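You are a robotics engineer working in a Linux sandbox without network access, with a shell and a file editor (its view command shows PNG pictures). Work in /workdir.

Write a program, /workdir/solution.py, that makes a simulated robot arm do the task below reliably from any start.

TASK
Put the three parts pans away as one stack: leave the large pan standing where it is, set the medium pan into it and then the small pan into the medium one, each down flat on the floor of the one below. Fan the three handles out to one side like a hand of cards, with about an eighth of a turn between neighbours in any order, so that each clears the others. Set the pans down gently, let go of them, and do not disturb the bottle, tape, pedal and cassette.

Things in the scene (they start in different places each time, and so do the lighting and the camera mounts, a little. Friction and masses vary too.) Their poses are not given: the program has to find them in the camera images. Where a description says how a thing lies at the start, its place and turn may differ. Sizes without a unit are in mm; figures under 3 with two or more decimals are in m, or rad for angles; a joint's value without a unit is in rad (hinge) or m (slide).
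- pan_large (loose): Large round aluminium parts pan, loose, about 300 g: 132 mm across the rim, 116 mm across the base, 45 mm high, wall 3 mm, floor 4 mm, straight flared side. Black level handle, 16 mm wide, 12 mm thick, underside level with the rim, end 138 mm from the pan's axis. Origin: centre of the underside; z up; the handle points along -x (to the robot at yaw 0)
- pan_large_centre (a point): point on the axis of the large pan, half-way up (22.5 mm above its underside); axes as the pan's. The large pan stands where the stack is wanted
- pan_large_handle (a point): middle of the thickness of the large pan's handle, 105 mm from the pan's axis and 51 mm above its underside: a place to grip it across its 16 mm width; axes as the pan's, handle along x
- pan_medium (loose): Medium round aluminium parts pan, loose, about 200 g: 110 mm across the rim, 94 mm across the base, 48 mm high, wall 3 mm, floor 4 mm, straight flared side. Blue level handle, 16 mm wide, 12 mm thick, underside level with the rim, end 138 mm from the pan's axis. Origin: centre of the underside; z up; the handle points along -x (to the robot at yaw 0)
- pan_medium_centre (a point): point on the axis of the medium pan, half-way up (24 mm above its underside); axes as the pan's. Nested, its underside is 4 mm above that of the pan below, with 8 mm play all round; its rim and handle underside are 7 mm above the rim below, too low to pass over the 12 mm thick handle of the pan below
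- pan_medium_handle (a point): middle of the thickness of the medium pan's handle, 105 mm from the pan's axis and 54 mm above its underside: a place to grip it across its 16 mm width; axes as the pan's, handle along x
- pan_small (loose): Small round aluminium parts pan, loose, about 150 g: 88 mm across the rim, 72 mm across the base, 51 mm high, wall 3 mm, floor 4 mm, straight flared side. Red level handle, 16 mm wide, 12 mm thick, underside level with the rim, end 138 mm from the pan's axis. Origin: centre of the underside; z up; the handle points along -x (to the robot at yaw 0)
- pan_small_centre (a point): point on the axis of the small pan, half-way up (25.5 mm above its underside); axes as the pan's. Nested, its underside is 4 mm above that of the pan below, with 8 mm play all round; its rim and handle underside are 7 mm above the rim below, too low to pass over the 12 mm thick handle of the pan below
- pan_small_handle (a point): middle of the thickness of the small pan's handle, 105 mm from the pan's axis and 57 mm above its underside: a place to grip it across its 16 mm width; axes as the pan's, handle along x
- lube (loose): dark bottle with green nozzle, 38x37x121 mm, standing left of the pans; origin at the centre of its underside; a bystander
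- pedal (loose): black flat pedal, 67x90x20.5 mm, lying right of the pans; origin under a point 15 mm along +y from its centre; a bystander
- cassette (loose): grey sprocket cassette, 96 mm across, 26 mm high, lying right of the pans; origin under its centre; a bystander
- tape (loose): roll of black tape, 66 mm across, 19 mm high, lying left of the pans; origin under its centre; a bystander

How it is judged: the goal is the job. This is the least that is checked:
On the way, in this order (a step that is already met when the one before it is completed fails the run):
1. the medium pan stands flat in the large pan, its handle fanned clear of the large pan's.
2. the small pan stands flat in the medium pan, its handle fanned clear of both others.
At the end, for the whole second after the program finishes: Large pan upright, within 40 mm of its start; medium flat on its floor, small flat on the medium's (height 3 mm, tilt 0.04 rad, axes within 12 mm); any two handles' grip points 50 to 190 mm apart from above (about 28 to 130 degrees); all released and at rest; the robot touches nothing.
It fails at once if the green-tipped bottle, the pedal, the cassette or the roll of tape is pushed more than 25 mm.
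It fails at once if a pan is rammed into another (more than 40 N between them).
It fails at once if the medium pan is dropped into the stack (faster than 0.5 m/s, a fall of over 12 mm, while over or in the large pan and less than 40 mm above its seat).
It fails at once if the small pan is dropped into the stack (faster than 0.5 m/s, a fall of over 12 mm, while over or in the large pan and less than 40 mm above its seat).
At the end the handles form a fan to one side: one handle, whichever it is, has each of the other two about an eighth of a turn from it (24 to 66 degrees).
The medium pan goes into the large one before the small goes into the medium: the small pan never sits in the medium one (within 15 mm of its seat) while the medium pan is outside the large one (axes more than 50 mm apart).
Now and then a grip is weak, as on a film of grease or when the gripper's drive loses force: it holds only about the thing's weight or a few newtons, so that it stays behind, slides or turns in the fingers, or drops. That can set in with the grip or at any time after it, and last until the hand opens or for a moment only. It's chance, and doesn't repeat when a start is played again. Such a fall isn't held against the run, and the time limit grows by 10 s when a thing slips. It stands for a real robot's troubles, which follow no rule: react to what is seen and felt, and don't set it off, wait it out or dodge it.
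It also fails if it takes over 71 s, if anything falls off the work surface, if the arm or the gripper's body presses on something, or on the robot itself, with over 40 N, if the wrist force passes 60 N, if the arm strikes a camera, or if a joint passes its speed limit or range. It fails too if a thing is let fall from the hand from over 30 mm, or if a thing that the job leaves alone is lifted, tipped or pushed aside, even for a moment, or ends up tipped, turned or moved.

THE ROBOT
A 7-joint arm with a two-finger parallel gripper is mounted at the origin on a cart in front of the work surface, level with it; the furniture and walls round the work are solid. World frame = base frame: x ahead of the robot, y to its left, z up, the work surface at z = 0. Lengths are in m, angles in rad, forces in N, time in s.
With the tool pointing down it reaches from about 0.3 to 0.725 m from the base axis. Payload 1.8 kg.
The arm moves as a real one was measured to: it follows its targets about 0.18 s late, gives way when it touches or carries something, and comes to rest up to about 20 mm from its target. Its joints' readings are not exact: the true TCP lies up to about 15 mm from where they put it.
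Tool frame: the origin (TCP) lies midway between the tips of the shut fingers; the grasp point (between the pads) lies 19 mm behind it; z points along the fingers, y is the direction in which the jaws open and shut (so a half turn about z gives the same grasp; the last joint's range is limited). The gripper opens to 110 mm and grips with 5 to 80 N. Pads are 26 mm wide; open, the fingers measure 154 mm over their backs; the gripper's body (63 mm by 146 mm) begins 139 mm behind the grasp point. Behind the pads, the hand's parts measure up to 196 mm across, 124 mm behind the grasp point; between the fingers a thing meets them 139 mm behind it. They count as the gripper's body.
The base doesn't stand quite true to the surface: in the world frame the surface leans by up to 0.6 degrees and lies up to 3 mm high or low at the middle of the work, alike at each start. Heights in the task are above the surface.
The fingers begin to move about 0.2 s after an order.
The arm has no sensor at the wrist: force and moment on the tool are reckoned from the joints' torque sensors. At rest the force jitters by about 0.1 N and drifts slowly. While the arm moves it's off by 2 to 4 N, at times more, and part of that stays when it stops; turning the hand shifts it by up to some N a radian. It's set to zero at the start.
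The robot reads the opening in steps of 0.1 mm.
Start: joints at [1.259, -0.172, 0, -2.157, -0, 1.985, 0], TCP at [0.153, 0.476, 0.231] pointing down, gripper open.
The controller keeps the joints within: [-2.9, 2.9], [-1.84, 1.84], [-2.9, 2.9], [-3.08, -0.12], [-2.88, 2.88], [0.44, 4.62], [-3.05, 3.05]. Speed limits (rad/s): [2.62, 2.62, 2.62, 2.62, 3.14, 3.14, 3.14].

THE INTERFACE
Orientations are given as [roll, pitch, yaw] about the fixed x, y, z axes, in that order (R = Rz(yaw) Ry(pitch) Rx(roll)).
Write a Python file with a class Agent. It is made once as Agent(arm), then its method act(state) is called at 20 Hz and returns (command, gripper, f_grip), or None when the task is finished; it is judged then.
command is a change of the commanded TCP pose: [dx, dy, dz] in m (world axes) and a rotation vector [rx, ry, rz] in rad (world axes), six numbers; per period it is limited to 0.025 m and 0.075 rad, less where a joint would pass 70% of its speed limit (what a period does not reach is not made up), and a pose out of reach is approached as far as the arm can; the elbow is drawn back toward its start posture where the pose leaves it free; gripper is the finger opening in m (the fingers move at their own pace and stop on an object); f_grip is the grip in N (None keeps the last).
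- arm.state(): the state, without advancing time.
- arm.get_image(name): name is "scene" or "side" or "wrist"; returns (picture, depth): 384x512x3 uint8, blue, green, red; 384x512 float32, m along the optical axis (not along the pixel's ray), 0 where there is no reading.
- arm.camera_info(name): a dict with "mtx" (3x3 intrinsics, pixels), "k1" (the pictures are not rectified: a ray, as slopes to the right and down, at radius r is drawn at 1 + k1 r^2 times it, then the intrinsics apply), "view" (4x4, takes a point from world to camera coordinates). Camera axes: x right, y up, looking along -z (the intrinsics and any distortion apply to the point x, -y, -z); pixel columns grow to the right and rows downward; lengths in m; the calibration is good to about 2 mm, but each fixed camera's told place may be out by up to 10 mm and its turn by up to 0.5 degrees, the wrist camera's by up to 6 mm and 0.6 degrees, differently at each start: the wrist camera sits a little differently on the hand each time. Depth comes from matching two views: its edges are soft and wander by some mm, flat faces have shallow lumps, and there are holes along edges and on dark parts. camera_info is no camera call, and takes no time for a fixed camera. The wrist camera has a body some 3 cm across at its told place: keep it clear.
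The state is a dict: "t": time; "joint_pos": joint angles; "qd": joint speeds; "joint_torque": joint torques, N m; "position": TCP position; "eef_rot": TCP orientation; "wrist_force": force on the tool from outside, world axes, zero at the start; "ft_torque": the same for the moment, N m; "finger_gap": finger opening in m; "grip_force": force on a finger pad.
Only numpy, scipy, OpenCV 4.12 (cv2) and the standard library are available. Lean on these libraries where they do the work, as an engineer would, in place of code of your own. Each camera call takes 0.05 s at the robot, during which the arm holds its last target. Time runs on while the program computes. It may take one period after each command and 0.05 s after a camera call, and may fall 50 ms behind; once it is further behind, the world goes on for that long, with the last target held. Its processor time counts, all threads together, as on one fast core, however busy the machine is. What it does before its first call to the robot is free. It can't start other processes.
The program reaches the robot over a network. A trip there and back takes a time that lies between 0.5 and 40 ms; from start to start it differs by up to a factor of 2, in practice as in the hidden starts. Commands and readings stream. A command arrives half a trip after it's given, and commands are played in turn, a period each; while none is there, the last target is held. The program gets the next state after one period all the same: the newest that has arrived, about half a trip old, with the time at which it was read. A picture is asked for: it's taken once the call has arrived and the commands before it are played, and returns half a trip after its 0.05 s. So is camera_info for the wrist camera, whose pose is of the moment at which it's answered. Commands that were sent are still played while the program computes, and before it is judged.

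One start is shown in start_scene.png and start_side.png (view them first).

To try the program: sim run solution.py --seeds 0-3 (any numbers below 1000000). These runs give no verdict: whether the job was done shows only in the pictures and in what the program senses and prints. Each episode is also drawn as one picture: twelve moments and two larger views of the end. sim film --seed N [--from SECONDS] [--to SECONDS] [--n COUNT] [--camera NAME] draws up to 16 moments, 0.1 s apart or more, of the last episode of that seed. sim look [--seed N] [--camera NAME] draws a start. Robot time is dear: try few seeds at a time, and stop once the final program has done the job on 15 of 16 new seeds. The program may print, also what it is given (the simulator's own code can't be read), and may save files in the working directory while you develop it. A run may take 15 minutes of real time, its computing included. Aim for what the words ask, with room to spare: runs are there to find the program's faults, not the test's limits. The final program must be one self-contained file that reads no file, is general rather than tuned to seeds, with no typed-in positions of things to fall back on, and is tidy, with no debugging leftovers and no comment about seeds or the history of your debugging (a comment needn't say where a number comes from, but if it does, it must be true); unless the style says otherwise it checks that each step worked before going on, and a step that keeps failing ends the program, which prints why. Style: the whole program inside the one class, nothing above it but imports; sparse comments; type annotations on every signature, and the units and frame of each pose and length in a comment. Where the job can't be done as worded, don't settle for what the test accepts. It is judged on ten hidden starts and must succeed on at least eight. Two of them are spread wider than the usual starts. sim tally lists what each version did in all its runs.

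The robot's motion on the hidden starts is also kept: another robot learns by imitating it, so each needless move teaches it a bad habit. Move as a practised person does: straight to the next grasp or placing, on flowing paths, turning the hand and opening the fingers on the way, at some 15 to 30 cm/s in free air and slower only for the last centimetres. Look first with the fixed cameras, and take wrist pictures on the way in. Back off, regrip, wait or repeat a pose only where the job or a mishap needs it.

View /workdir/start_scene.png

View /workdir/start_side.png

```bash
cd /workdir; ls -la; sim --help; sim run --help; sim look --help; python3 -V; nproc; python3 -c "import matplotlib"
```

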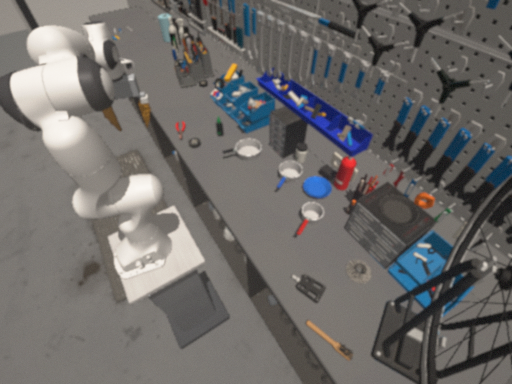

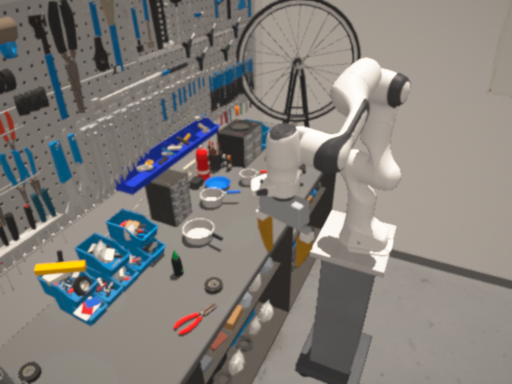

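```text
total 568
drwxr-xr-x  3 agent agent   4096 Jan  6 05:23 .
drwxr-xr-x 23 root  root    4096 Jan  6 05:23 ..
drwxr-xr-x  2 agent agent   4096 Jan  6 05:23 pics
-rw-r--r--  1 agent agent 315293 Jan  1  1970 start_scene.png
-rw-r--r--  1 agent agent 250955 Jan  1  1970 start_side.png
usage: sim [-h] {run,look,film,tally} ...

positional arguments:
  {run,look,film,tally}

options:
  -h, --help            show this help message and exit
usage: sim run [-h] [--seeds SEEDS] [--film] program

positional arguments:
  program

options:
  -h, --help     show this help message and exit
  --seeds SEEDS
  --film
usage: sim look [-h] [--seed SEED] [--camera CAMERA]

options:
  -h, --help       show this help message and exit
  --seed SEED
  --camera CAMERA
Python 3.13.15
4
Traceback (most recent call last):
  File "<string>", line 1, in <module>
    import matplotlib
ModuleNotFoundError: No module named 'matplotlib'
```

```bash
cd /workdir; mkdir -p data; cat > probe.py <<'E'
import numpy as np, pickle, time, os
class Agent:
    def __init__(s, arm):
        s.arm=arm
    def act(s, st):
        d={'st':st}
        for n in ('scene','side','wrist'):
            d[n]=(s.arm.get_image(n), s.arm.camera_info(n))
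        k=len(os.listdir('/workdir/data'))
        pickle.dump(d,open(f'/workdir/data/p{k}.pkl','wb'))
        print(k, st)
        for n in ('scene','side','wrist'): print(d[n][1])
        return None
E
sim run probe.py --seeds 0-5; ls data pics
```

```text
seed 0: ran (1.51 s)
  peaks (forces smoothed over 0.04 s; joint_speed as a share of its limit): {'wrist_N': 0.06, 'joint_speed': 0.0}
  printed:
    2 {'t': 0.0, 'joint_pos': array([ 1.25899516e+00, -1.67527044e-01,  3.56699925e-06, -2.15633310e+00,
           -2.31361867e-05,  1.98542062e+00,  9.03745048e-06]), 'qd': array([-0.00361469, -0.00172219, -0.00332539, -0.00010844,  0.00155517,
            0.00537706,  0.0005994 ]), 'joint_torque': array([ -0.08513258, -27.6320175 ,  -0.26999191,  25.41683774,
             0.77053044,   2.68581718,  -0.04366783]), 'position': array([0.15336111, 0.47579597, 0.22925132]), 'eef_rot': array([3.14157088, 0.00338544, 1.25899896]), 'wrist_force': array([0., 0., 0.]), 'ft_torque': array([-0.00390049, -0.00252298, -0.00586695]), 'grip_force': 0.0, 'finger_gap': 0.11054800000000001}
    {'mtx': array([[260.11566273,   0.        , 253.92626313],
           [  0.        , 260.11566273, 192.6889869 ],
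           [  0.        ,   0.        ,   1.        ]]), 'k1': -0.0381886196841141, 'view': array([[ 0.82854543, -0.55924546, -0.02751326, -0.40659654],
           [ 0.44560596,  0.62883628,  0.6371815 , -0.21162093],
           [-0.33903952, -0.54019389,  0.77022254, -1.01452899],
           [ 0.        ,  0.        ,  0.        ,  1.        ]])}
    {'mtx': array([[376.45903707,   0.        , 256.822032  ],
           [  0.        , 376.45903707, 195.90568914],
           [  0.        ,   0.        ,   1.        ]]), 'k1': -0.10680621247853928, 'view': array([[-0.90170788, -0.43228668, -0.00715025,  0.3968268 ],
           [ 0.22817088, -0.48985965,  0.84141284, -0.17606434],
           [-0.36723418,  0.75707711,  0.54034554, -1.58707776],
           [ 0.        ,  0.        ,  0.        ,  1.        ]])}
    {'mtx': array([[423.82716748,   0.        , 258.92217489],
           [  0.        , 423.82716748, 191.07504169],
           [  0.        ,   0.        ,   1.        ]]), 'k1': 0.007414168889964143, 'view': array([[ 9.51743495e-01, -3.06894631e-01,  6.69515740e-05,
             1.63137231e-02],
           [ 2.97471739e-01,  9.22467476e-01, -2.46098192e-01,
            -4.53366677e-01],
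           [ 7.54644531e-02,  2.34242269e-01,  9.69244900e-01,
            -5.78087581e-01],
           [ 0.00000000e+00,  0.00000000e+00,  0.00000000e+00,
             1.00000000e+00]])}
seed 1: ran (1.51 s)
  peaks (forces smoothed over 0.04 s; joint_speed as a share of its limit): {'wrist_N': 0.06, 'joint_speed': 0.0}
  printed:
    0 {'t': 0.0, 'joint_pos': array([ 1.25900100e+00, -1.67521697e-01, -4.56873849e-06, -2.15633891e+00,
           -2.14882129e-05,  1.98543605e+00, -2.49346039e-06]), 'qd': array([-0.00309034, -0.00039054,  0.00351572,  0.00299357,  0.00200527,
            0.0026553 ,  0.00162669]), 'joint_torque': array([ -0.08459909, -27.62804778,  -0.26808352,  25.42156325,
             0.77406662,   2.68734183,  -0.04372998]), 'position': array([0.15336229, 0.47579805, 0.22924725]), 'eef_rot': array([3.14157379, 0.00338116, 1.25900764]), 'wrist_force': array([0., 0., 0.]), 'ft_torque': array([ 0.00578957, -0.01324626,  0.00391904]), 'grip_force': 0.0, 'finger_gap': 0.11054800000000001}
    {'mtx': array([[260.11566273,   0.        , 253.92626313],
           [  0.        , 260.11566273, 192.6889869 ],
           [  0.        ,   0.        ,   1.        ]]), 'k1': -0.0381886196841141, 'view': array([[ 0.83134495, -0.55573503, -0.00491539, -0.42905767],
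           [ 0.42743484,  0.63371312,  0.64475355, -0.23299285],
           [-0.35519718, -0.53811361,  0.76437471, -0.98865944],
           [ 0.        ,  0.        ,  0.        ,  1.        ]])}
    {'mtx': array([[376.45903707,   0.        , 256.822032  ],
           [  0.        , 376.45903707, 195.90568914],
           [  0.        ,   0.        ,   1.        ]]), 'k1': -0.10680621247853928, 'view': array([[-9.07850021e-01, -4.19293320e-01, -1.20445355e-03,
             3.91072002e-01],
           [ 2.29375013e-01, -4.99041190e-01,  8.35670386e-01,
            -1.79750663e-01],
           [-3.50992082e-01,  7.58387106e-01,  5.49229966e-01,
            -1.60494291e+00],
           [ 0.00000000e+00,  0.00000000e+00,  0.00000000e+00,
             1.00000000e+00]])}
    {'mtx': array([[423.82716748,   0.        , 258.92217489],
           [  0.        , 423.82716748, 191.07504169],
           [  0.        ,   0.        ,   1.        ]]), 'k1': 0.007414168889964143, 'view': array([[ 9.51743495e-01, -3.06894631e-01,  6.69515740e-05,
             1.63230060e-02],
           [ 2.97471739e-01,  9.22467476e-01, -2.46098192e-01,
            -4.53366729e-01],
           [ 7.54644531e-02,  2.34242269e-01,  9.69244900e-01,
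            -5.78091217e-01],
           [ 0.00000000e+00,  0.00000000e+00,  0.00000000e+00,
             1.00000000e+00]])}
seed 2: ran (1.53 s)
  peaks (forces smoothed over 0.04 s; joint_speed as a share of its limit): {'wrist_N': 0.06, 'joint_speed': 0.0}
  printed:
    3 {'t': 0.0, 'joint_pos': array([ 1.25900885e+00, -1.67521498e-01, -8.16681172e-07, -2.15633365e+00,
           -2.78352358e-05,  1.98544073e+00,  1.39441116e-06]), 'qd': array([ 0.00220627,  0.00104012,  0.00179309, -0.00272254,  0.00156263,
            0.0008257 ,  0.00051829]), 'joint_torque': array([ -0.0852042 , -27.63169154,  -0.27401659,  25.41679444,
             0.77161799,   2.6860866 ,  -0.04796171]), 'position': array([0.15335975, 0.47580293, 0.22925004]), 'eef_rot': array([3.14156735, 0.00337142, 1.25901786]), 'wrist_force': array([0., 0., 0.]), 'ft_torque': array([ 0.00145808,  0.00760691, -0.00414301]), 'grip_force': 0.0, 'finger_gap': 0.11054800000000001}
    {'mtx': array([[260.11566273,   0.        , 253.92626313],
           [  0.        , 260.11566273, 192.6889869 ],
           [  0.        ,   0.        ,   1.        ]]), 'k1': -0.0381886196841141, 'view': array([[ 0.83718395, -0.54691931, -0.00151822, -0.41638612],
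           [ 0.42241301,  0.64483057,  0.63699355, -0.20149526],
           [-0.34740508, -0.53392209,  0.77086763, -1.01443119],
           [ 0.        ,  0.        ,  0.        ,  1.        ]])}
    {'mtx': array([[376.45903707,   0.        , 256.822032  ],
           [  0.        , 376.45903707, 195.90568914],
           [  0.        ,   0.        ,   1.        ]]), 'k1': -0.10680621247853928, 'view': array([[-0.89953959, -0.43630932, -0.0215104 ,  0.43972312],
           [ 0.22276806, -0.50052483,  0.83656995, -0.17900555],
           [-0.37576976,  0.74773596,  0.54743769, -1.58690656],
           [ 0.        ,  0.        ,  0.        ,  1.        ]])}
    {'mtx': array([[423.82716748,   0.        , 258.92217489],
           [  0.        , 423.82716748, 191.07504169],
           [  0.        ,   0.        ,   1.        ]]), 'k1': 0.007414168889964143, 'view': array([[ 9.51743470e-01, -3.06894709e-01,  6.67924757e-05,
             1.63377484e-02],
           [ 2.97471779e-01,  9.22467470e-01, -2.46098165e-01,
            -4.53358191e-01],
           [ 7.54646107e-02,  2.34242190e-01,  9.69244907e-01,
            -5.78091312e-01],
           [ 0.00000000e+00,  0.00000000e+00,  0.00000000e+00,
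             1.00000000e+00]])}
seed 3: ran (1.51 s)
  peaks (forces smoothed over 0.04 s; joint_speed as a share of its limit): {'wrist_N': 0.06, 'joint_speed': 0.0}
  printed:
    1 {'t': 0.0, 'joint_pos': array([ 1.25900319e+00, -1.67522547e-01, -6.64343532e-06, -2.15633431e+00,
           -1.36365512e-05,  1.98543298e+00,  3.23397095e-06]), 'qd': array([ 3.34570843e-04,  1.74780177e-03, -1.06337934e-03, -1.88766858e-03,
           -1.74580801e-04, -2.24820951e-03,  5.06820295e-05]), 'joint_torque': array([ -0.08117389, -27.62999633,  -0.27194404,  25.41316908,
             0.77151478,   2.68839073,  -0.04290148]), 'position': array([0.15336037, 0.4757997 , 0.22924958]), 'eef_rot': array([3.14158129, 0.00337878, 1.2589989 ]), 'wrist_force': array([0., 0., 0.]), 'ft_torque': array([-0.00385321, -0.00535666, -0.00819126]), 'grip_force': 0.0, 'finger_gap': 0.11054800000000001}
    {'mtx': array([[260.11566273,   0.        , 253.92626313],
           [  0.        , 260.11566273, 192.6889869 ],
           [  0.        ,   0.        ,   1.        ]]), 'k1': -0.0381886196841141, 'view': array([[ 0.85790886, -0.51351692,  0.01711008, -0.41659929],
           [ 0.38453769,  0.66380299,  0.64147982, -0.20578734],
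           [-0.34076847, -0.54375175,  0.76694908, -1.01059606],
           [ 0.        ,  0.        ,  0.        ,  1.        ]])}
    {'mtx': array([[376.45903707,   0.        , 256.822032  ],
           [  0.        , 376.45903707, 195.90568914],
           [  0.        ,   0.        ,   1.        ]]), 'k1': -0.10680621247853928, 'view': array([[-0.88470001, -0.46527172,  0.02877685,  0.40595062],
           [ 0.27523444, -0.47153256,  0.83779654, -0.20069393],
           [-0.37623382,  0.74911899,  0.54522367, -1.59377686],
           [ 0.        ,  0.        ,  0.        ,  1.        ]])}
    {'mtx': array([[423.82716748,   0.        , 258.92217489],
           [  0.        , 423.82716748, 191.07504169],
           [  0.        ,   0.        ,   1.        ]]), 'k1': 0.007414168889964143, 'view': array([[ 9.51743495e-01, -3.06894631e-01,  6.69515740e-05,
             1.63208191e-02],
           [ 2.97471739e-01,  9.22467476e-01, -2.46098192e-01,
            -4.53366013e-01],
           [ 7.54644531e-02,  2.34242269e-01,  9.69244900e-01,
            -5.78089883e-01],
           [ 0.00000000e+00,  0.00000000e+00,  0.00000000e+00,
             1.00000000e+00]])}
seed 4: ran (1.51 s)
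  peaks (forces smoothed over 0.04 s; joint_speed as a share of its limit): {'wrist_N': 0.06, 'joint_speed': 0.0}
  printed:
    5 {'t': 0.0, 'joint_pos': array([ 1.25900237e+00, -1.67521452e-01, -2.46404380e-06, -2.15632963e+00,
           -2.02712870e-05,  1.98543258e+00, -9.42568206e-06]), 'qd': array([-1.06569915e-03, -1.82947369e-03, -2.00192946e-03,  7.37230686e-04,
            1.20065119e-03, -7.84744508e-04,  4.13850331e-05]), 'joint_torque': array([ -0.08377959, -27.63490425,  -0.2733947 ,  25.41752244,
             0.76970891,   2.69131266,  -0.04892338]), 'position': array([0.1533612 , 0.47580128, 0.2292512 ]), 'eef_rot': array([3.14157457, 0.0033756 , 1.25901753]), 'wrist_force': array([0., 0., 0.]), 'ft_torque': array([ 0.01521458, -0.01092775,  0.01633872]), 'grip_force': 0.0, 'finger_gap': 0.11054800000000001}
    {'mtx': array([[260.11566273,   0.        , 253.92626313],
           [  0.        , 260.11566273, 192.6889869 ],
           [  0.        ,   0.        ,   1.        ]]), 'k1': -0.0381886196841141, 'view': array([[ 0.83334725, -0.55274726, -0.0016824 , -0.42150196],
           [ 0.43538579,  0.6545264 ,  0.61808932, -0.21304354],
           [-0.340546  , -0.51581553,  0.78610608, -1.01525913],
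           [ 0.        ,  0.        ,  0.        ,  1.        ]])}
    {'mtx': array([[376.45903707,   0.        , 256.822032  ],
           [  0.        , 376.45903707, 195.90568914],
           [  0.        ,   0.        ,   1.        ]]), 'k1': -0.10680621247853928, 'view': array([[-0.88864875, -0.45780331,  0.02682392,  0.40509342],
           [ 0.2680655 , -0.47110714,  0.84035644, -0.21185536],
           [-0.37208102,  0.75397227,  0.54137005, -1.59911231],
           [ 0.        ,  0.        ,  0.        ,  1.        ]])}
    {'mtx': array([[423.82716748,   0.        , 258.92217489],
           [  0.        , 423.82716748, 191.07504169],
           [  0.        ,   0.        ,   1.        ]]), 'k1': 0.007414168889964143, 'view': array([[ 9.51743495e-01, -3.06894631e-01,  6.69515740e-05,
             1.63220778e-02],
           [ 2.97471739e-01,  9.22467476e-01, -2.46098192e-01,
            -4.53368619e-01],
           [ 7.54644531e-02,  2.34242269e-01,  9.69244900e-01,
            -5.78092120e-01],
           [ 0.00000000e+00,  0.00000000e+00,  0.00000000e+00,
             1.00000000e+00]])}
seed 5: ran (1.52 s)
  peaks (forces smoothed over 0.04 s; joint_speed as a share of its limit): {'wrist_N': 0.06, 'joint_speed': 0.0}
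  printed:
    4 {'t': 0.0, 'joint_pos': array([ 1.25900363e+00, -1.67527638e-01, -3.98095509e-06, -2.15634321e+00,
           -1.91630658e-05,  1.98542525e+00, -1.11926068e-05]), 'qd': array([-0.00178771, -0.00341565,  0.00073463, -0.00016433,  0.00140596,
           -0.00458889, -0.00203757]), 'joint_torque': array([ -0.08212383, -27.63586843,  -0.26975639,  25.41134184,
             0.76899256,   2.68510072,  -0.04204784]), 'position': array([0.15335861, 0.47579398, 0.22924726]), 'eef_rot': array([3.14157584, 0.00339032, 1.25901862]), 'wrist_force': array([0., 0., 0.]), 'ft_torque': array([-0.00128581,  0.0034417 ,  0.00551708]), 'grip_force': 0.0, 'finger_gap': 0.11054800000000001}
    {'mtx': array([[260.11566273,   0.        , 253.92626313],
           [  0.        , 260.11566273, 192.6889869 ],
           [  0.        ,   0.        ,   1.        ]]), 'k1': -0.0381886196841141, 'view': array([[ 0.81821647, -0.57479309, -0.01160647, -0.41994161],
           [ 0.44281753,  0.61721745,  0.6503501 , -0.25299257],
           [-0.36665303, -0.53726671,  0.75954594, -0.98077693],
           [ 0.        ,  0.        ,  0.        ,  1.        ]])}
    {'mtx': array([[376.45903707,   0.        , 256.822032  ],
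           [  0.        , 376.45903707, 195.90568914],
           [  0.        ,   0.        ,   1.        ]]), 'k1': -0.10680621247853928, 'view': array([[-0.90518047, -0.42468917, -0.01695397,  0.41792587],
           [ 0.22281472, -0.50811908,  0.83196671, -0.16271122],
           [-0.36194188,  0.74930242,  0.55456646, -1.58284212],
           [ 0.        ,  0.        ,  0.        ,  1.        ]])}
    {'mtx': array([[423.82716748,   0.        , 258.92217489],
           [  0.        , 423.82716748, 191.07504169],
           [  0.        ,   0.        ,   1.        ]]), 'k1': 0.007414168889964143, 'view': array([[ 9.51743451e-01, -3.06894768e-01,  6.68629787e-05,
             1.63319072e-02],
           [ 2.97471856e-01,  9.22467454e-01, -2.46098133e-01,
            -4.53358404e-01],
           [ 7.54645506e-02,  2.34242176e-01,  9.69244915e-01,
            -5.78089090e-01],
           [ 0.00000000e+00,  0.00000000e+00,  0.00000000e+00,
             1.00000000e+00]])}
6 run
data:
p0.pkl
p1.pkl
p2.pkl
p3.pkl
p4.pkl
p5.pkl

pics:
```

```bash
cd /workdir; cat > u.py <<'E'
import numpy as np, cv2, pickle
def cloud(depth, info):
    K=info['mtx']; v,u=np.mgrid[0:384,0:512]
    x=(u-K[0,2])/K[0,0]; y=(v-K[1,2])/K[1,1]
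    a,b=x.copy(),y.copy()
    for _ in range(8):
        s=1+info['k1']*(a*a+b*b); a=x/s;b=y/s
    P=np.stack([a*depth,-b*depth,-depth],-1)
    T=np.linalg.inv(info['view'])
    return P@T[:3,:3].T+T[:3,3]
def top(img,depth,info,x0=0.2,x1=0.95,y0=-.55,y1=.55,res=.002,r=1):
    P=cloud(depth,info); m=depth>0
    P=P[m];c=img[m]
    m=(P[:,2]<.25); P=P[m];c=c[m]
    o=np.argsort(P[:,2]);P=P[o];c=c[o]
    H=int((x1-x0)/res);W=int((y1-y0)/res)
    A=np.zeros((H,W,3),np.uint8);B=A.copy()
    i=((x1-P[:,0])/res).astype(int);j=((y1-P[:,1])/res).astype(int)
    col=cv2.applyColorMap(np.clip((P[:,2]+.02)/.12*255,0,255).astype(np.uint8)[:,None],cv2.COLORMAP_TURBO)[:,0]
    for di in range(r+1):
      for dj in range(r+1):
        m=(i>=0)&(i<H-r)&(j>=0)&(j<W-r)
        A[i[m]+di,j[m]+dj]=c[m];B[i[m]+di,j[m]+dj]=col[m]
    return A,B
E
cat > v.py <<'E'
from u import *
d=pickle.load(open('data/p2.pkl','rb'))
rows=[np.hstack(top(*d[n][0],d[n][1])) for n in('scene','side')]
cv2.imwrite('a.png',cv2.resize(np.vstack(rows),None,fx=1.5,fy=1.5,interpolation=0))
rows=[]
for k in range(6):
    d=pickle.load(open(f'data/p{k}.pkl','rb'))
    rows.append(np.hstack([cv2.resize(d['scene'][0][0][100:300,170:400],None,fx=2,fy=2),cv2.resize(d['side'][0][0][130:330,120:320],None,fx=2,fy=2)]))
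cv2.imwrite('b.png',np.hstack([np.vstack(rows[:3]),np.vstack(rows[3:])]))
cv2.imwrite('c.png',d['wrist'][0][0])
for n in ('scene','side','wrist'): print(np.linalg.inv(d[n][1]['view']))
E
python3 v.py
```

View /workdir/a.png

View /workdir/b.png

View /workdir/c.png

```text
[[ 0.83334725  0.43538579 -0.340546    0.09827119]
 [-0.55274726  0.6545264  -0.51581553 -0.61722786]
 [-0.0016824   0.61808932  0.78610608  0.92907217]
 [ 0.          0.          0.          1.        ]]
[[-0.88864875  0.2680655  -0.37208102 -0.17822247]
 [-0.45780331 -0.47110714  0.75397227  1.29133288]
 [ 0.02682392  0.84035644  0.54137005  1.03287933]
 [ 0.          0.          0.          1.        ]]
[[ 9.51743495e-01  2.97471739e-01  7.54644531e-02  1.62955326e-01]
 [-3.06894631e-01  9.22467476e-01  2.34242269e-01  5.58640574e-01]
 [ 6.69515740e-05 -2.46098192e-01  9.69244900e-01  4.48738549e-01]
 [ 0.00000000e+00  0.00000000e+00  0.00000000e+00  1.00000000e+00]]
```

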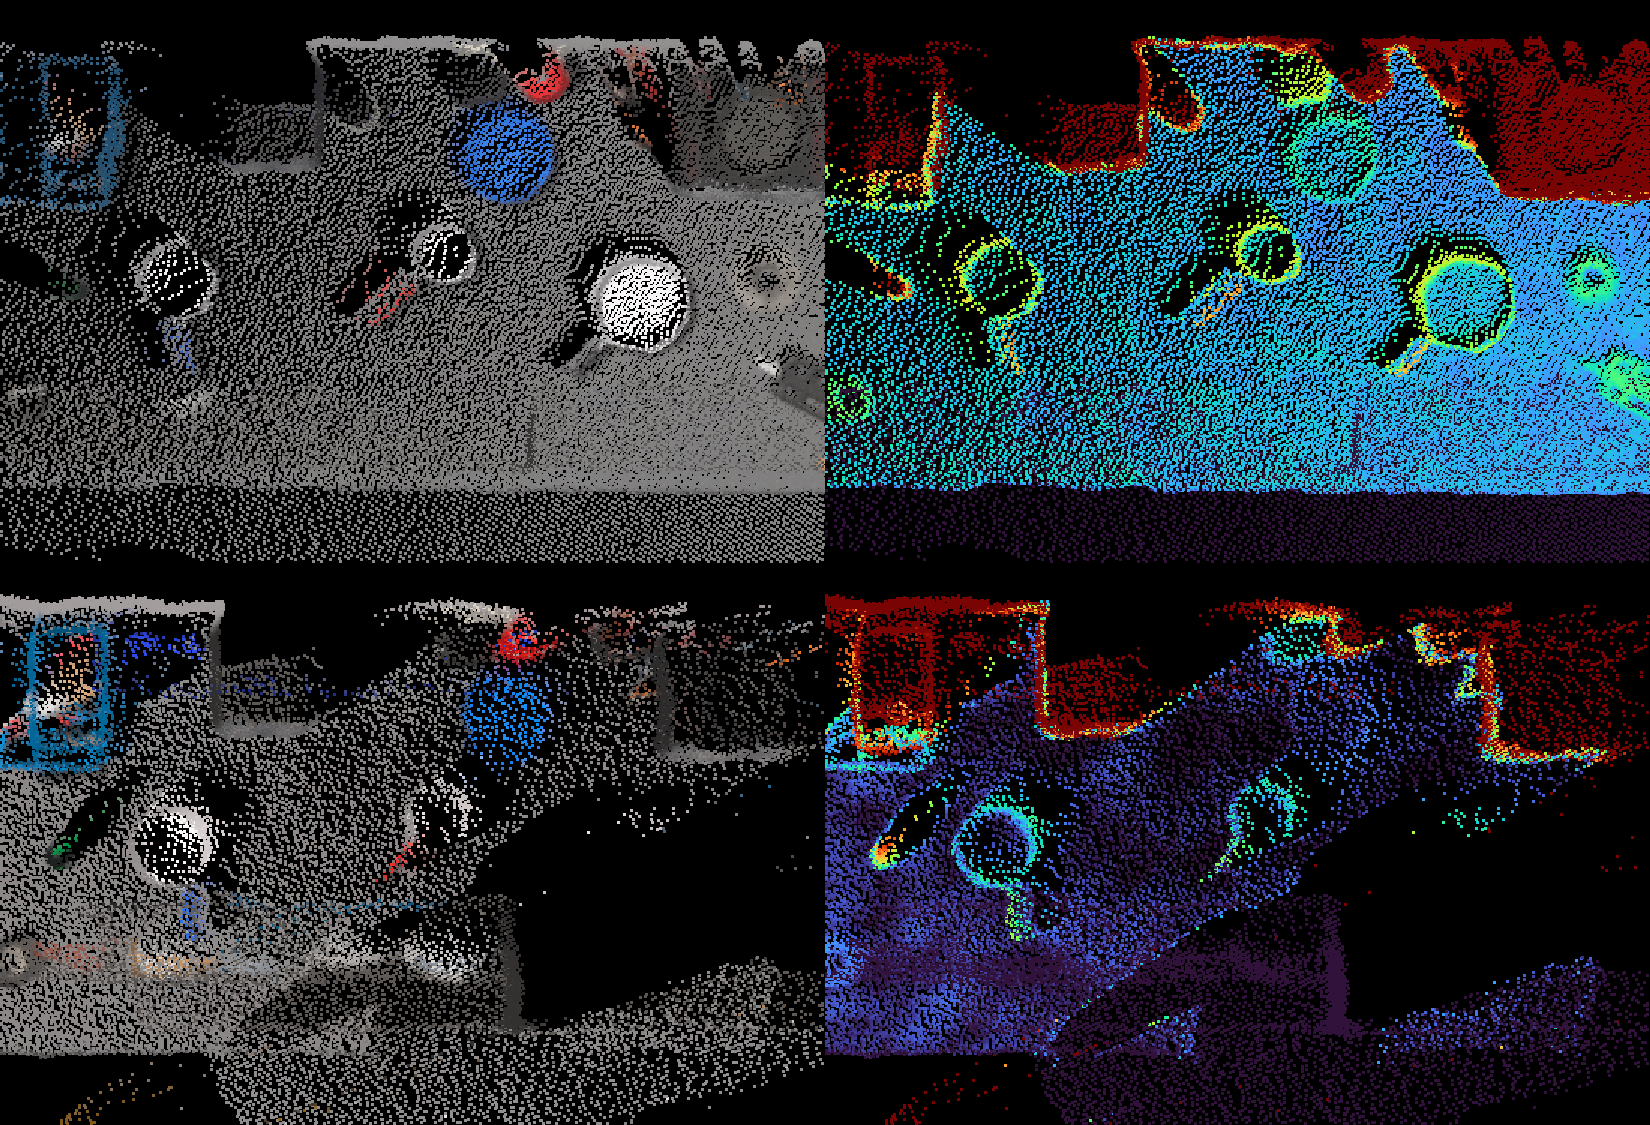

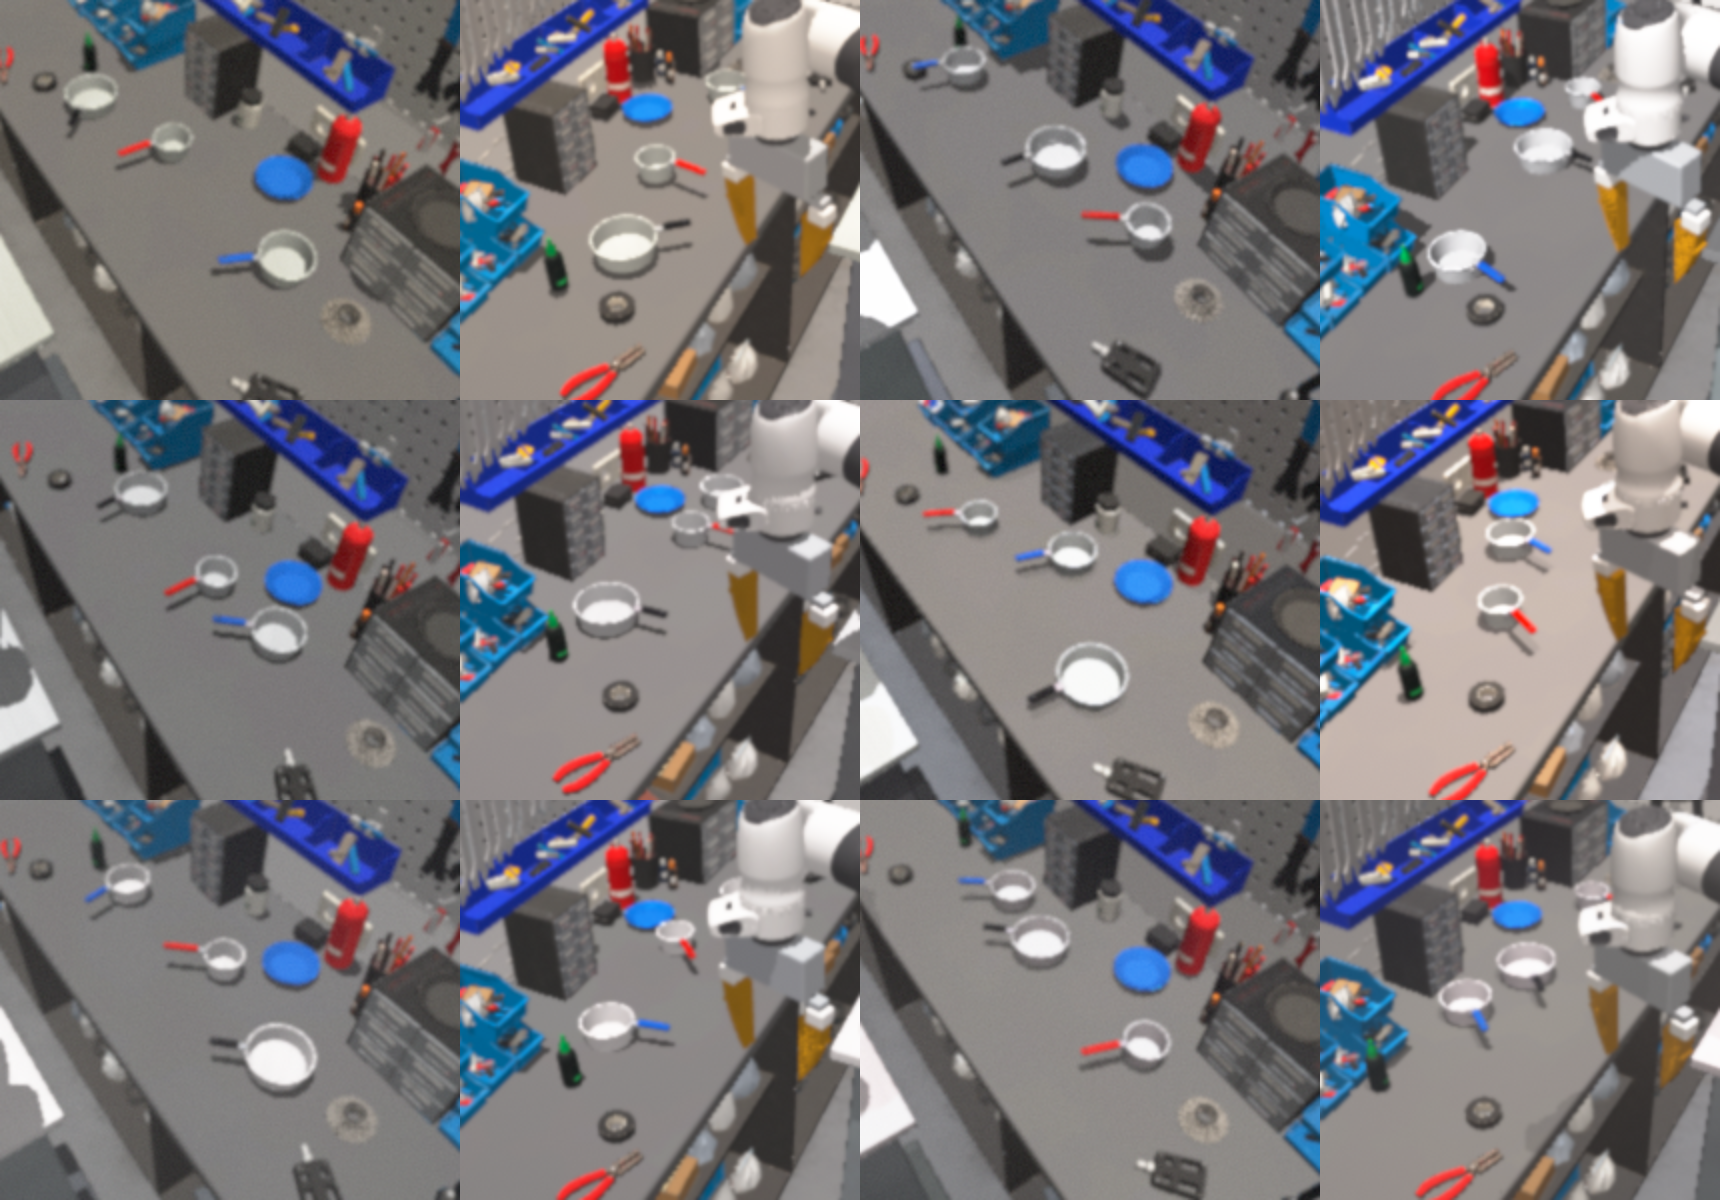

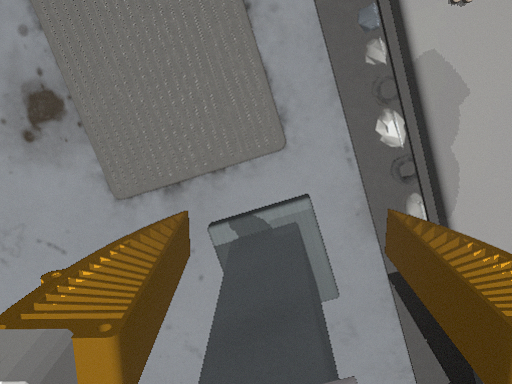

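```bash
cd /workdir; cat > coarse.py <<'E'
from u import *
import time
PANS={'large':(.066,.058,.045),'medium':(.055,.047,.048),'small':(.044,.036,.051)}
def level(img,depth,info):
    P=cloud(depth,info); C=np.linalg.inv(info['view'])[:3,3]
    r=np.hypot(P[...,0],P[...,1])
    m=(depth>0)&(P[...,0]>.35)&(r<.8)&(abs(P[...,2])<.04)
    Q=P[m][::3]; A=np.c_[Q[:,:2],np.ones(len(Q))]
    c=np.array([0,0,np.median(Q[:,2])])
    for tol in (.015,.008,.005,.005):
        k=abs(Q[:,2]-A@c)<tol; c=np.linalg.lstsq(A[k],Q[k,2],rcond=None)[0]
    off=P[...,0]*c[0]+P[...,1]*c[1]+c[2]
    s=C[2]/(C[2]-off)
    P=C+(P-C)*s[...,None]
    return P,np.median(img[m].max(-1)),c
if __name__=='__main__':
  rows=[]
  for k in range(6):
    d=pickle.load(open(f'data/p{k}.pkl','rb'))
    (img,dep),info=d['scene']
    P,g,c=level(img,dep,info); print(g,c, level(*d['side'][0],d['side'][1])[1:])
    z=cv2.applyColorMap(np.clip((P[...,2]+.01)/.08*255,0,255).astype(np.uint8),cv2.COLORMAP_TURBO);z[dep==0]=0
    rows.append(np.hstack([cv2.resize(a[115:265,180:360],None,fx=2.6,fy=2.6,interpolation=0) for a in (img,z)]))
  cv2.imwrite('b.png',np.hstack([np.vstack(rows[:3]),np.vstack(rows[3:])]))
E
python3 coarse.py
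```

View /workdir/b.png

```text
129.0 [-0.0005072   0.00489589  0.00308168] (np.float64(158.0), array([-0.00744441, -0.00360177,  0.00074835]))
123.0 [ 0.00140441 -0.00406625 -0.00696959] (np.float64(153.0), array([ 0.00622043, -0.01155369,  0.00839637]))
130.0 [-0.00554683  0.00614592  0.01291971] (np.float64(141.0), array([-0.00861891,  0.00043737, -0.01013828]))
133.0 [-0.00088546  0.00764508 -0.0004745 ] (np.float64(143.0), array([ 0.00562127,  0.00206491, -0.00887333]))
153.0 [-0.00504143 -0.00314946 -0.00475388] (np.float64(200.0), array([ 0.00236698,  0.00109691, -0.00725505]))
143.0 [-0.00362005 -0.00068061  0.00216873] (np.float64(153.0), array([-0.00180084,  0.00216078, -0.01335021]))
```

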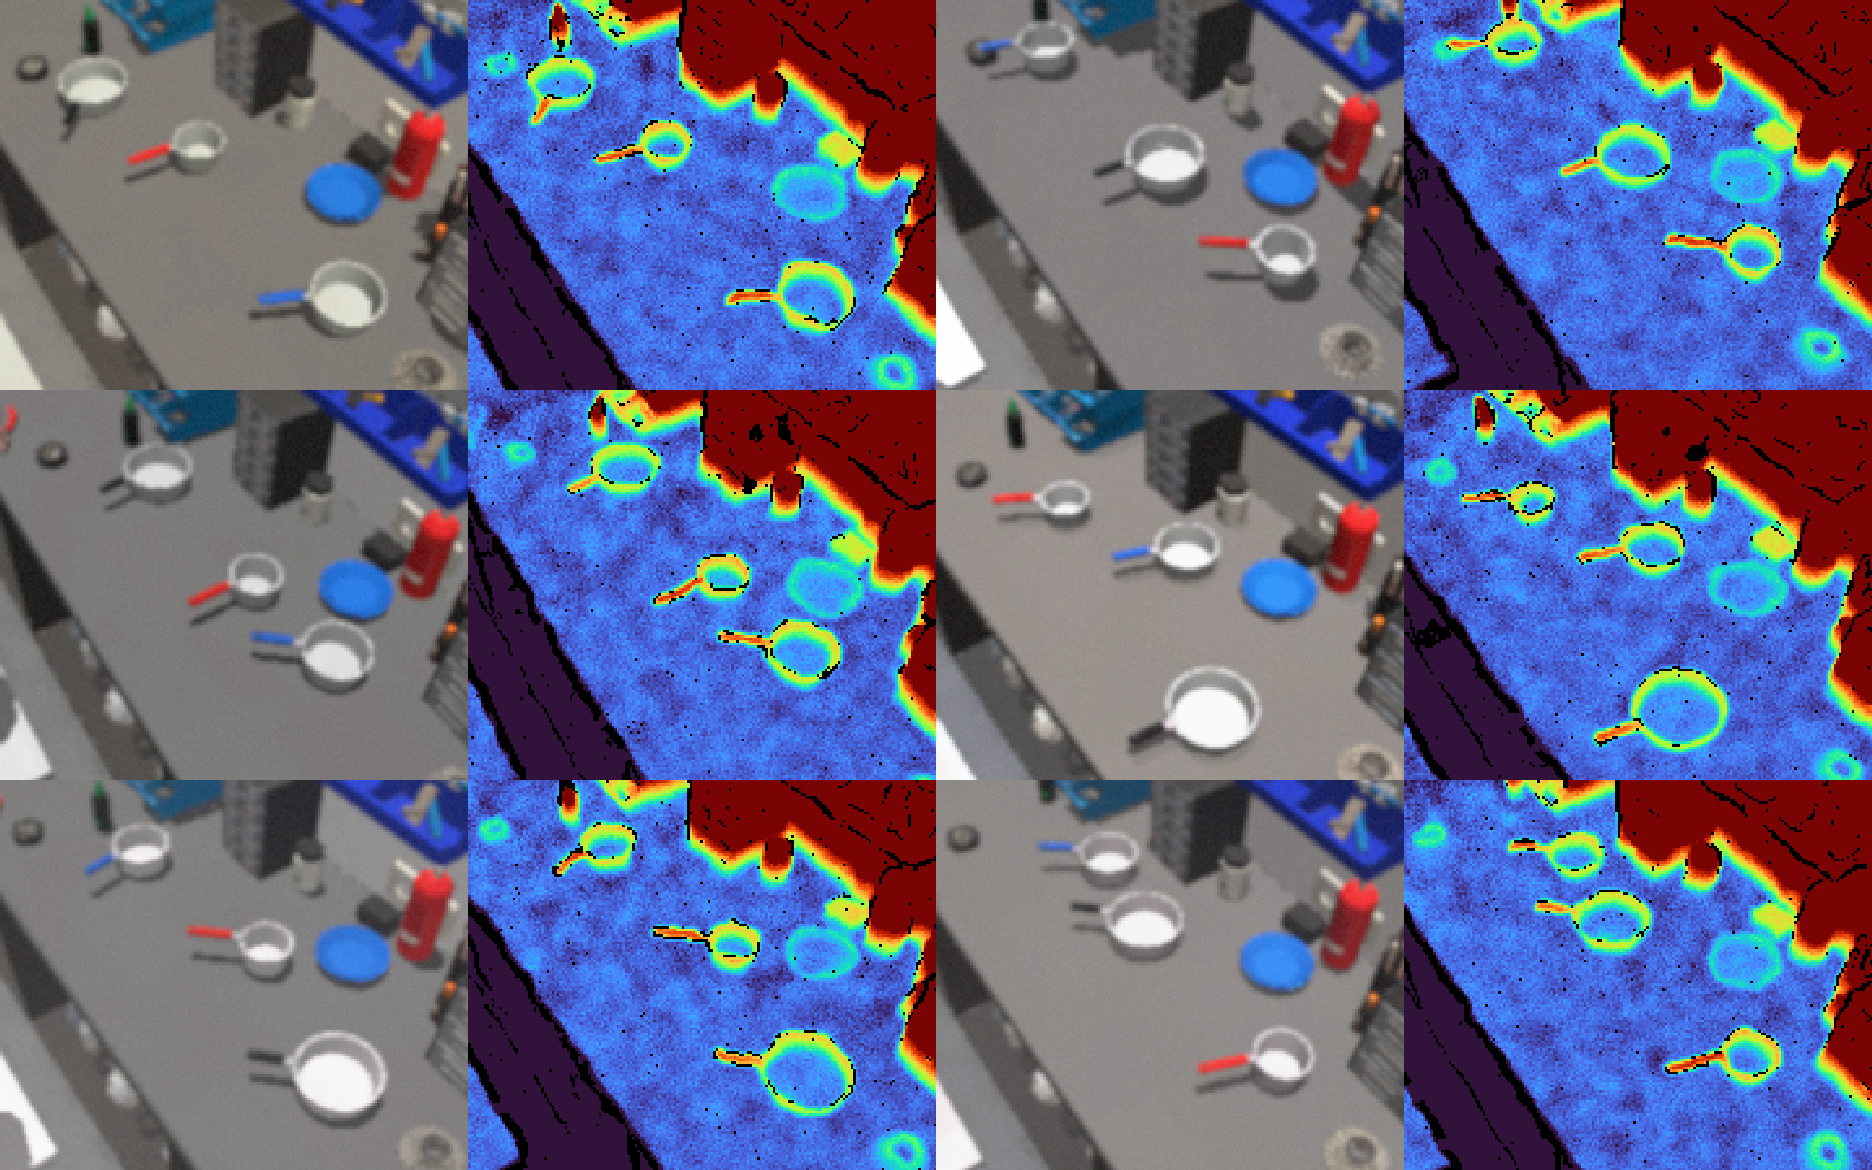

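```bash
cd /workdir; cat >> coarse.py <<'E'
def project(P,info):
    q=P@info['view'][:3,:3].T+info['view'][:3,3]
    a=np.stack([q[...,0],-q[...,1]],-1)/-q[...,2:]
    a=a*(1+info['k1']*(a*a).sum(-1,keepdims=True)); K=info['mtx']
    return (a*[K[0,0],K[1,1]]+K[:2,2]).astype(np.float32)
def find(img,dep,info):
    P,g,c=level(img,dep,info)
    h=np.where(dep>0,P[...,2],-1).astype(np.float32)
    h=np.where(dep>0,h,cv2.dilate(h,np.ones((3,3))))
    res=.003; X,Y=np.mgrid[.2:.85:res,-.65:.65:res]
    f=img.astype(np.float32); b,gr,r=f[...,0],f[...,1],f[...,2]
    up=np.clip((h-.015)/.018,0,1)*(h<.08); mx=f.max(-1); sat=(mx-f.min(-1))/(mx+1)
    metal=up*(sat<.25)*np.clip((mx/g-.7)/.4,0,1)
    col={'large':up*np.clip((.95-mx/g)/.3,0,1)*(sat<.4),'medium':up*np.clip((b-r)/(mx+1)/.35,0,1),'small':up*np.clip((r-b)/(mx+1)/.35,0,1)}
    out={}
    for n,(R,Rb,H) in PANS.items():
        def rect(a,z):
            uv=project(np.stack([X,Y,0*X+z],-1),info); return cv2.remap(a.astype(np.float32),uv[...,0],uv[...,1],1)
        rr=np.hypot(*np.mgrid[-30:31,-30:31])*res
        def ring(a,lo,hi):
            k=((rr>=lo)&(rr<hi)).astype(np.float32); return cv2.filter2D(a,-1,k/k.sum())
        raised=rect(np.clip((h-.015)/.018,0,1),H)
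        S=ring(rect(metal,H),R-.005,R)-.5*ring(raised,R+.01,R+.018)-.5*ring(raised,0,R*.5)
        C=rect(col[n],H+.009)
        cand=[]
        for _ in range(5):
            i,j=np.unravel_index(S.argmax(),S.shape)
            a=np.radians(np.arange(0,360,2.)); s=np.linspace(R+.015,.13,12)/res
            v=cv2.remap(C,(j+np.outer(np.sin(a),s)).astype(np.float32),(i+np.outer(np.cos(a),s)).astype(np.float32),1).mean(1)
            v=sum(np.roll(v,k) for k in range(-2,3))/5
            cand.append((round(float(S[i,j]),2),round(float(v.max()),2),round(X[i,j],3),round(Y[i,j],3),float(np.degrees(a[v.argmax()]).round())))
            S[np.hypot(X-X[i,j],Y-Y[i,j])<.06]=-1
        cand.sort(key=lambda c:-max(c[0],0)*c[1])
        out[n]=[tuple(map(float,c)) for c in cand]
    return out
E
cat > v.py <<'E'
from coarse import *
for k in range(6):
    d=pickle.load(open(f'data/p{k}.pkl','rb'))
    for cam in('scene','side'):
        t=time.time();o=find(*d[cam][0],d[cam][1]);print(k,cam,time.time()-t)
        for n in o: print('  ',n,o[n][:2])
E
python3 v.py
```

```text
0 scene 0.14979147911071777
   large [(0.65, 0.87, 0.515, 0.355, 220.0), (0.15, 1.0, 0.848, 0.013, 266.0)]
   medium [(0.86, 0.89, 0.596, -0.296, 152.0), (0.15, 0.31, 0.641, -0.218, 198.0)]
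   small [(0.72, 0.94, 0.587, 0.091, 170.0), (0.28, 0.11, 0.533, 0.358, 218.0)]
0 side 0.12256860733032227
   large [(0.64, 0.86, 0.503, 0.364, 224.0), (0.12, 0.98, 0.611, -0.275, 326.0)]
   medium [(0.33, 0.0, 0.596, -0.278, 162.0), (0.28, 0.0, 0.497, 0.352, 0.0)]
   small [(0.48, 0.95, 0.581, 0.103, 172.0), (0.47, 0.23, 0.587, -0.269, 274.0)]
1 scene 0.13009929656982422
   large [(0.79, 0.88, 0.584, 0.31, 190.0), (0.13, 0.46, 0.524, 0.205, 118.0)]
   medium [(0.87, 0.92, 0.608, -0.224, 140.0), (0.32, 0.45, 0.575, 0.319, 34.0)]
   small [(0.86, 0.92, 0.587, -0.032, 180.0), (0.29, 0.02, 0.608, 0.304, 98.0)]
1 side 0.12346386909484863
   large [(0.6, 0.87, 0.596, 0.313, 190.0), (0.11, 0.92, 0.716, -0.227, 312.0)]
   medium [(0.31, 0.11, 0.608, 0.304, 62.0), (0.12, 0.04, 0.605, -0.044, 314.0)]
   small [(0.38, 0.47, 0.599, -0.044, 174.0), (0.14, 0.14, 0.653, 0.253, 2.0)]
2 scene 0.12661099433898926
   large [(0.78, 0.82, 0.545, -0.305, 134.0), (0.46, 0.45, 0.587, 0.316, 104.0)]
   medium [(0.76, 0.89, 0.578, 0.322, 188.0), (0.39, 0.02, 0.557, -0.29, 146.0)]
   small [(0.86, 0.96, 0.614, -0.041, 134.0), (0.19, 0.3, 0.683, -0.02, 166.0)]
2 side 0.12671327590942383
   large [(0.4, 0.47, 0.563, 0.352, 92.0), (0.14, 0.33, 0.575, 0.247, 358.0)]
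   medium [(0.72, 0.93, 0.554, 0.349, 196.0), (0.17, 0.46, 0.563, 0.259, 142.0)]
   small [(0.52, 0.94, 0.593, 0.001, 136.0), (0.15, 0.53, 0.644, 0.043, 174.0)]
3 scene 0.1269819736480713
   large [(0.75, 0.82, 0.584, 0.022, 170.0), (0.34, 0.97, 0.572, 0.421, 68.0)]
   medium [(0.65, 0.96, 0.563, 0.421, 160.0), (0.13, 0.51, 0.509, 0.343, 106.0)]
   small [(0.86, 0.95, 0.617, -0.254, 140.0), (0.14, 0.13, 0.662, 0.061, 42.0)]
3 side 0.1231546401977539
   large [(0.49, 0.88, 0.599, 0.046, 174.0), (0.33, 0.63, 0.56, 0.433, 54.0)]
   medium [(0.64, 0.93, 0.569, 0.439, 164.0), (0.17, 0.61, 0.632, 0.376, 36.0)]
   small [(0.32, 0.56, 0.635, -0.233, 142.0), (0.21, 0.06, 0.629, 0.391, 48.0)]
4 scene 0.12836217880249023
   large [(0.82, 0.82, 0.482, -0.251, 172.0), (0.37, 0.42, 0.656, 0.019, 56.0)]
   medium [(0.79, 0.96, 0.656, 0.028, 160.0), (0.13, 0.11, 0.59, 0.103, 214.0)]
   small [(0.69, 0.93, 0.542, 0.256, 148.0), (0.32, 0.09, 0.641, 0.037, 4.0)]
4 side 0.12636971473693848
   large [(0.09, 0.93, 0.632, 0.139, 28.0), (0.15, 0.41, 0.668, 0.049, 52.0)]
   medium [(0.56, 0.84, 0.659, 0.046, 162.0), (0.12, 0.39, 0.635, 0.133, 220.0)]
   small [(0.53, 0.9, 0.545, 0.274, 148.0), (0.07, 0.33, 0.554, 0.196, 120.0)]
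5 scene 0.1270735263824463
   large [(0.83, 0.88, 0.584, 0.073, 136.0), (0.3, 0.62, 0.611, 0.259, 340.0)]
   medium [(0.72, 0.91, 0.623, 0.256, 140.0), (0.23, 0.13, 0.566, 0.172, 92.0)]
   small [(0.87, 0.92, 0.596, -0.284, 160.0), (0.27, 0.08, 0.608, 0.163, 280.0)]
5 side 0.1212770938873291
   large [(0.56, 0.82, 0.584, 0.094, 136.0), (0.26, 0.93, 0.617, 0.268, 352.0)]
   medium [(0.68, 0.79, 0.626, 0.277, 146.0), (0.15, 0.37, 0.566, 0.211, 94.0)]
   small [(0.23, 0.12, 0.596, 0.202, 54.0), (0.46, 0.05, 0.617, 0.289, 316.0)]
```

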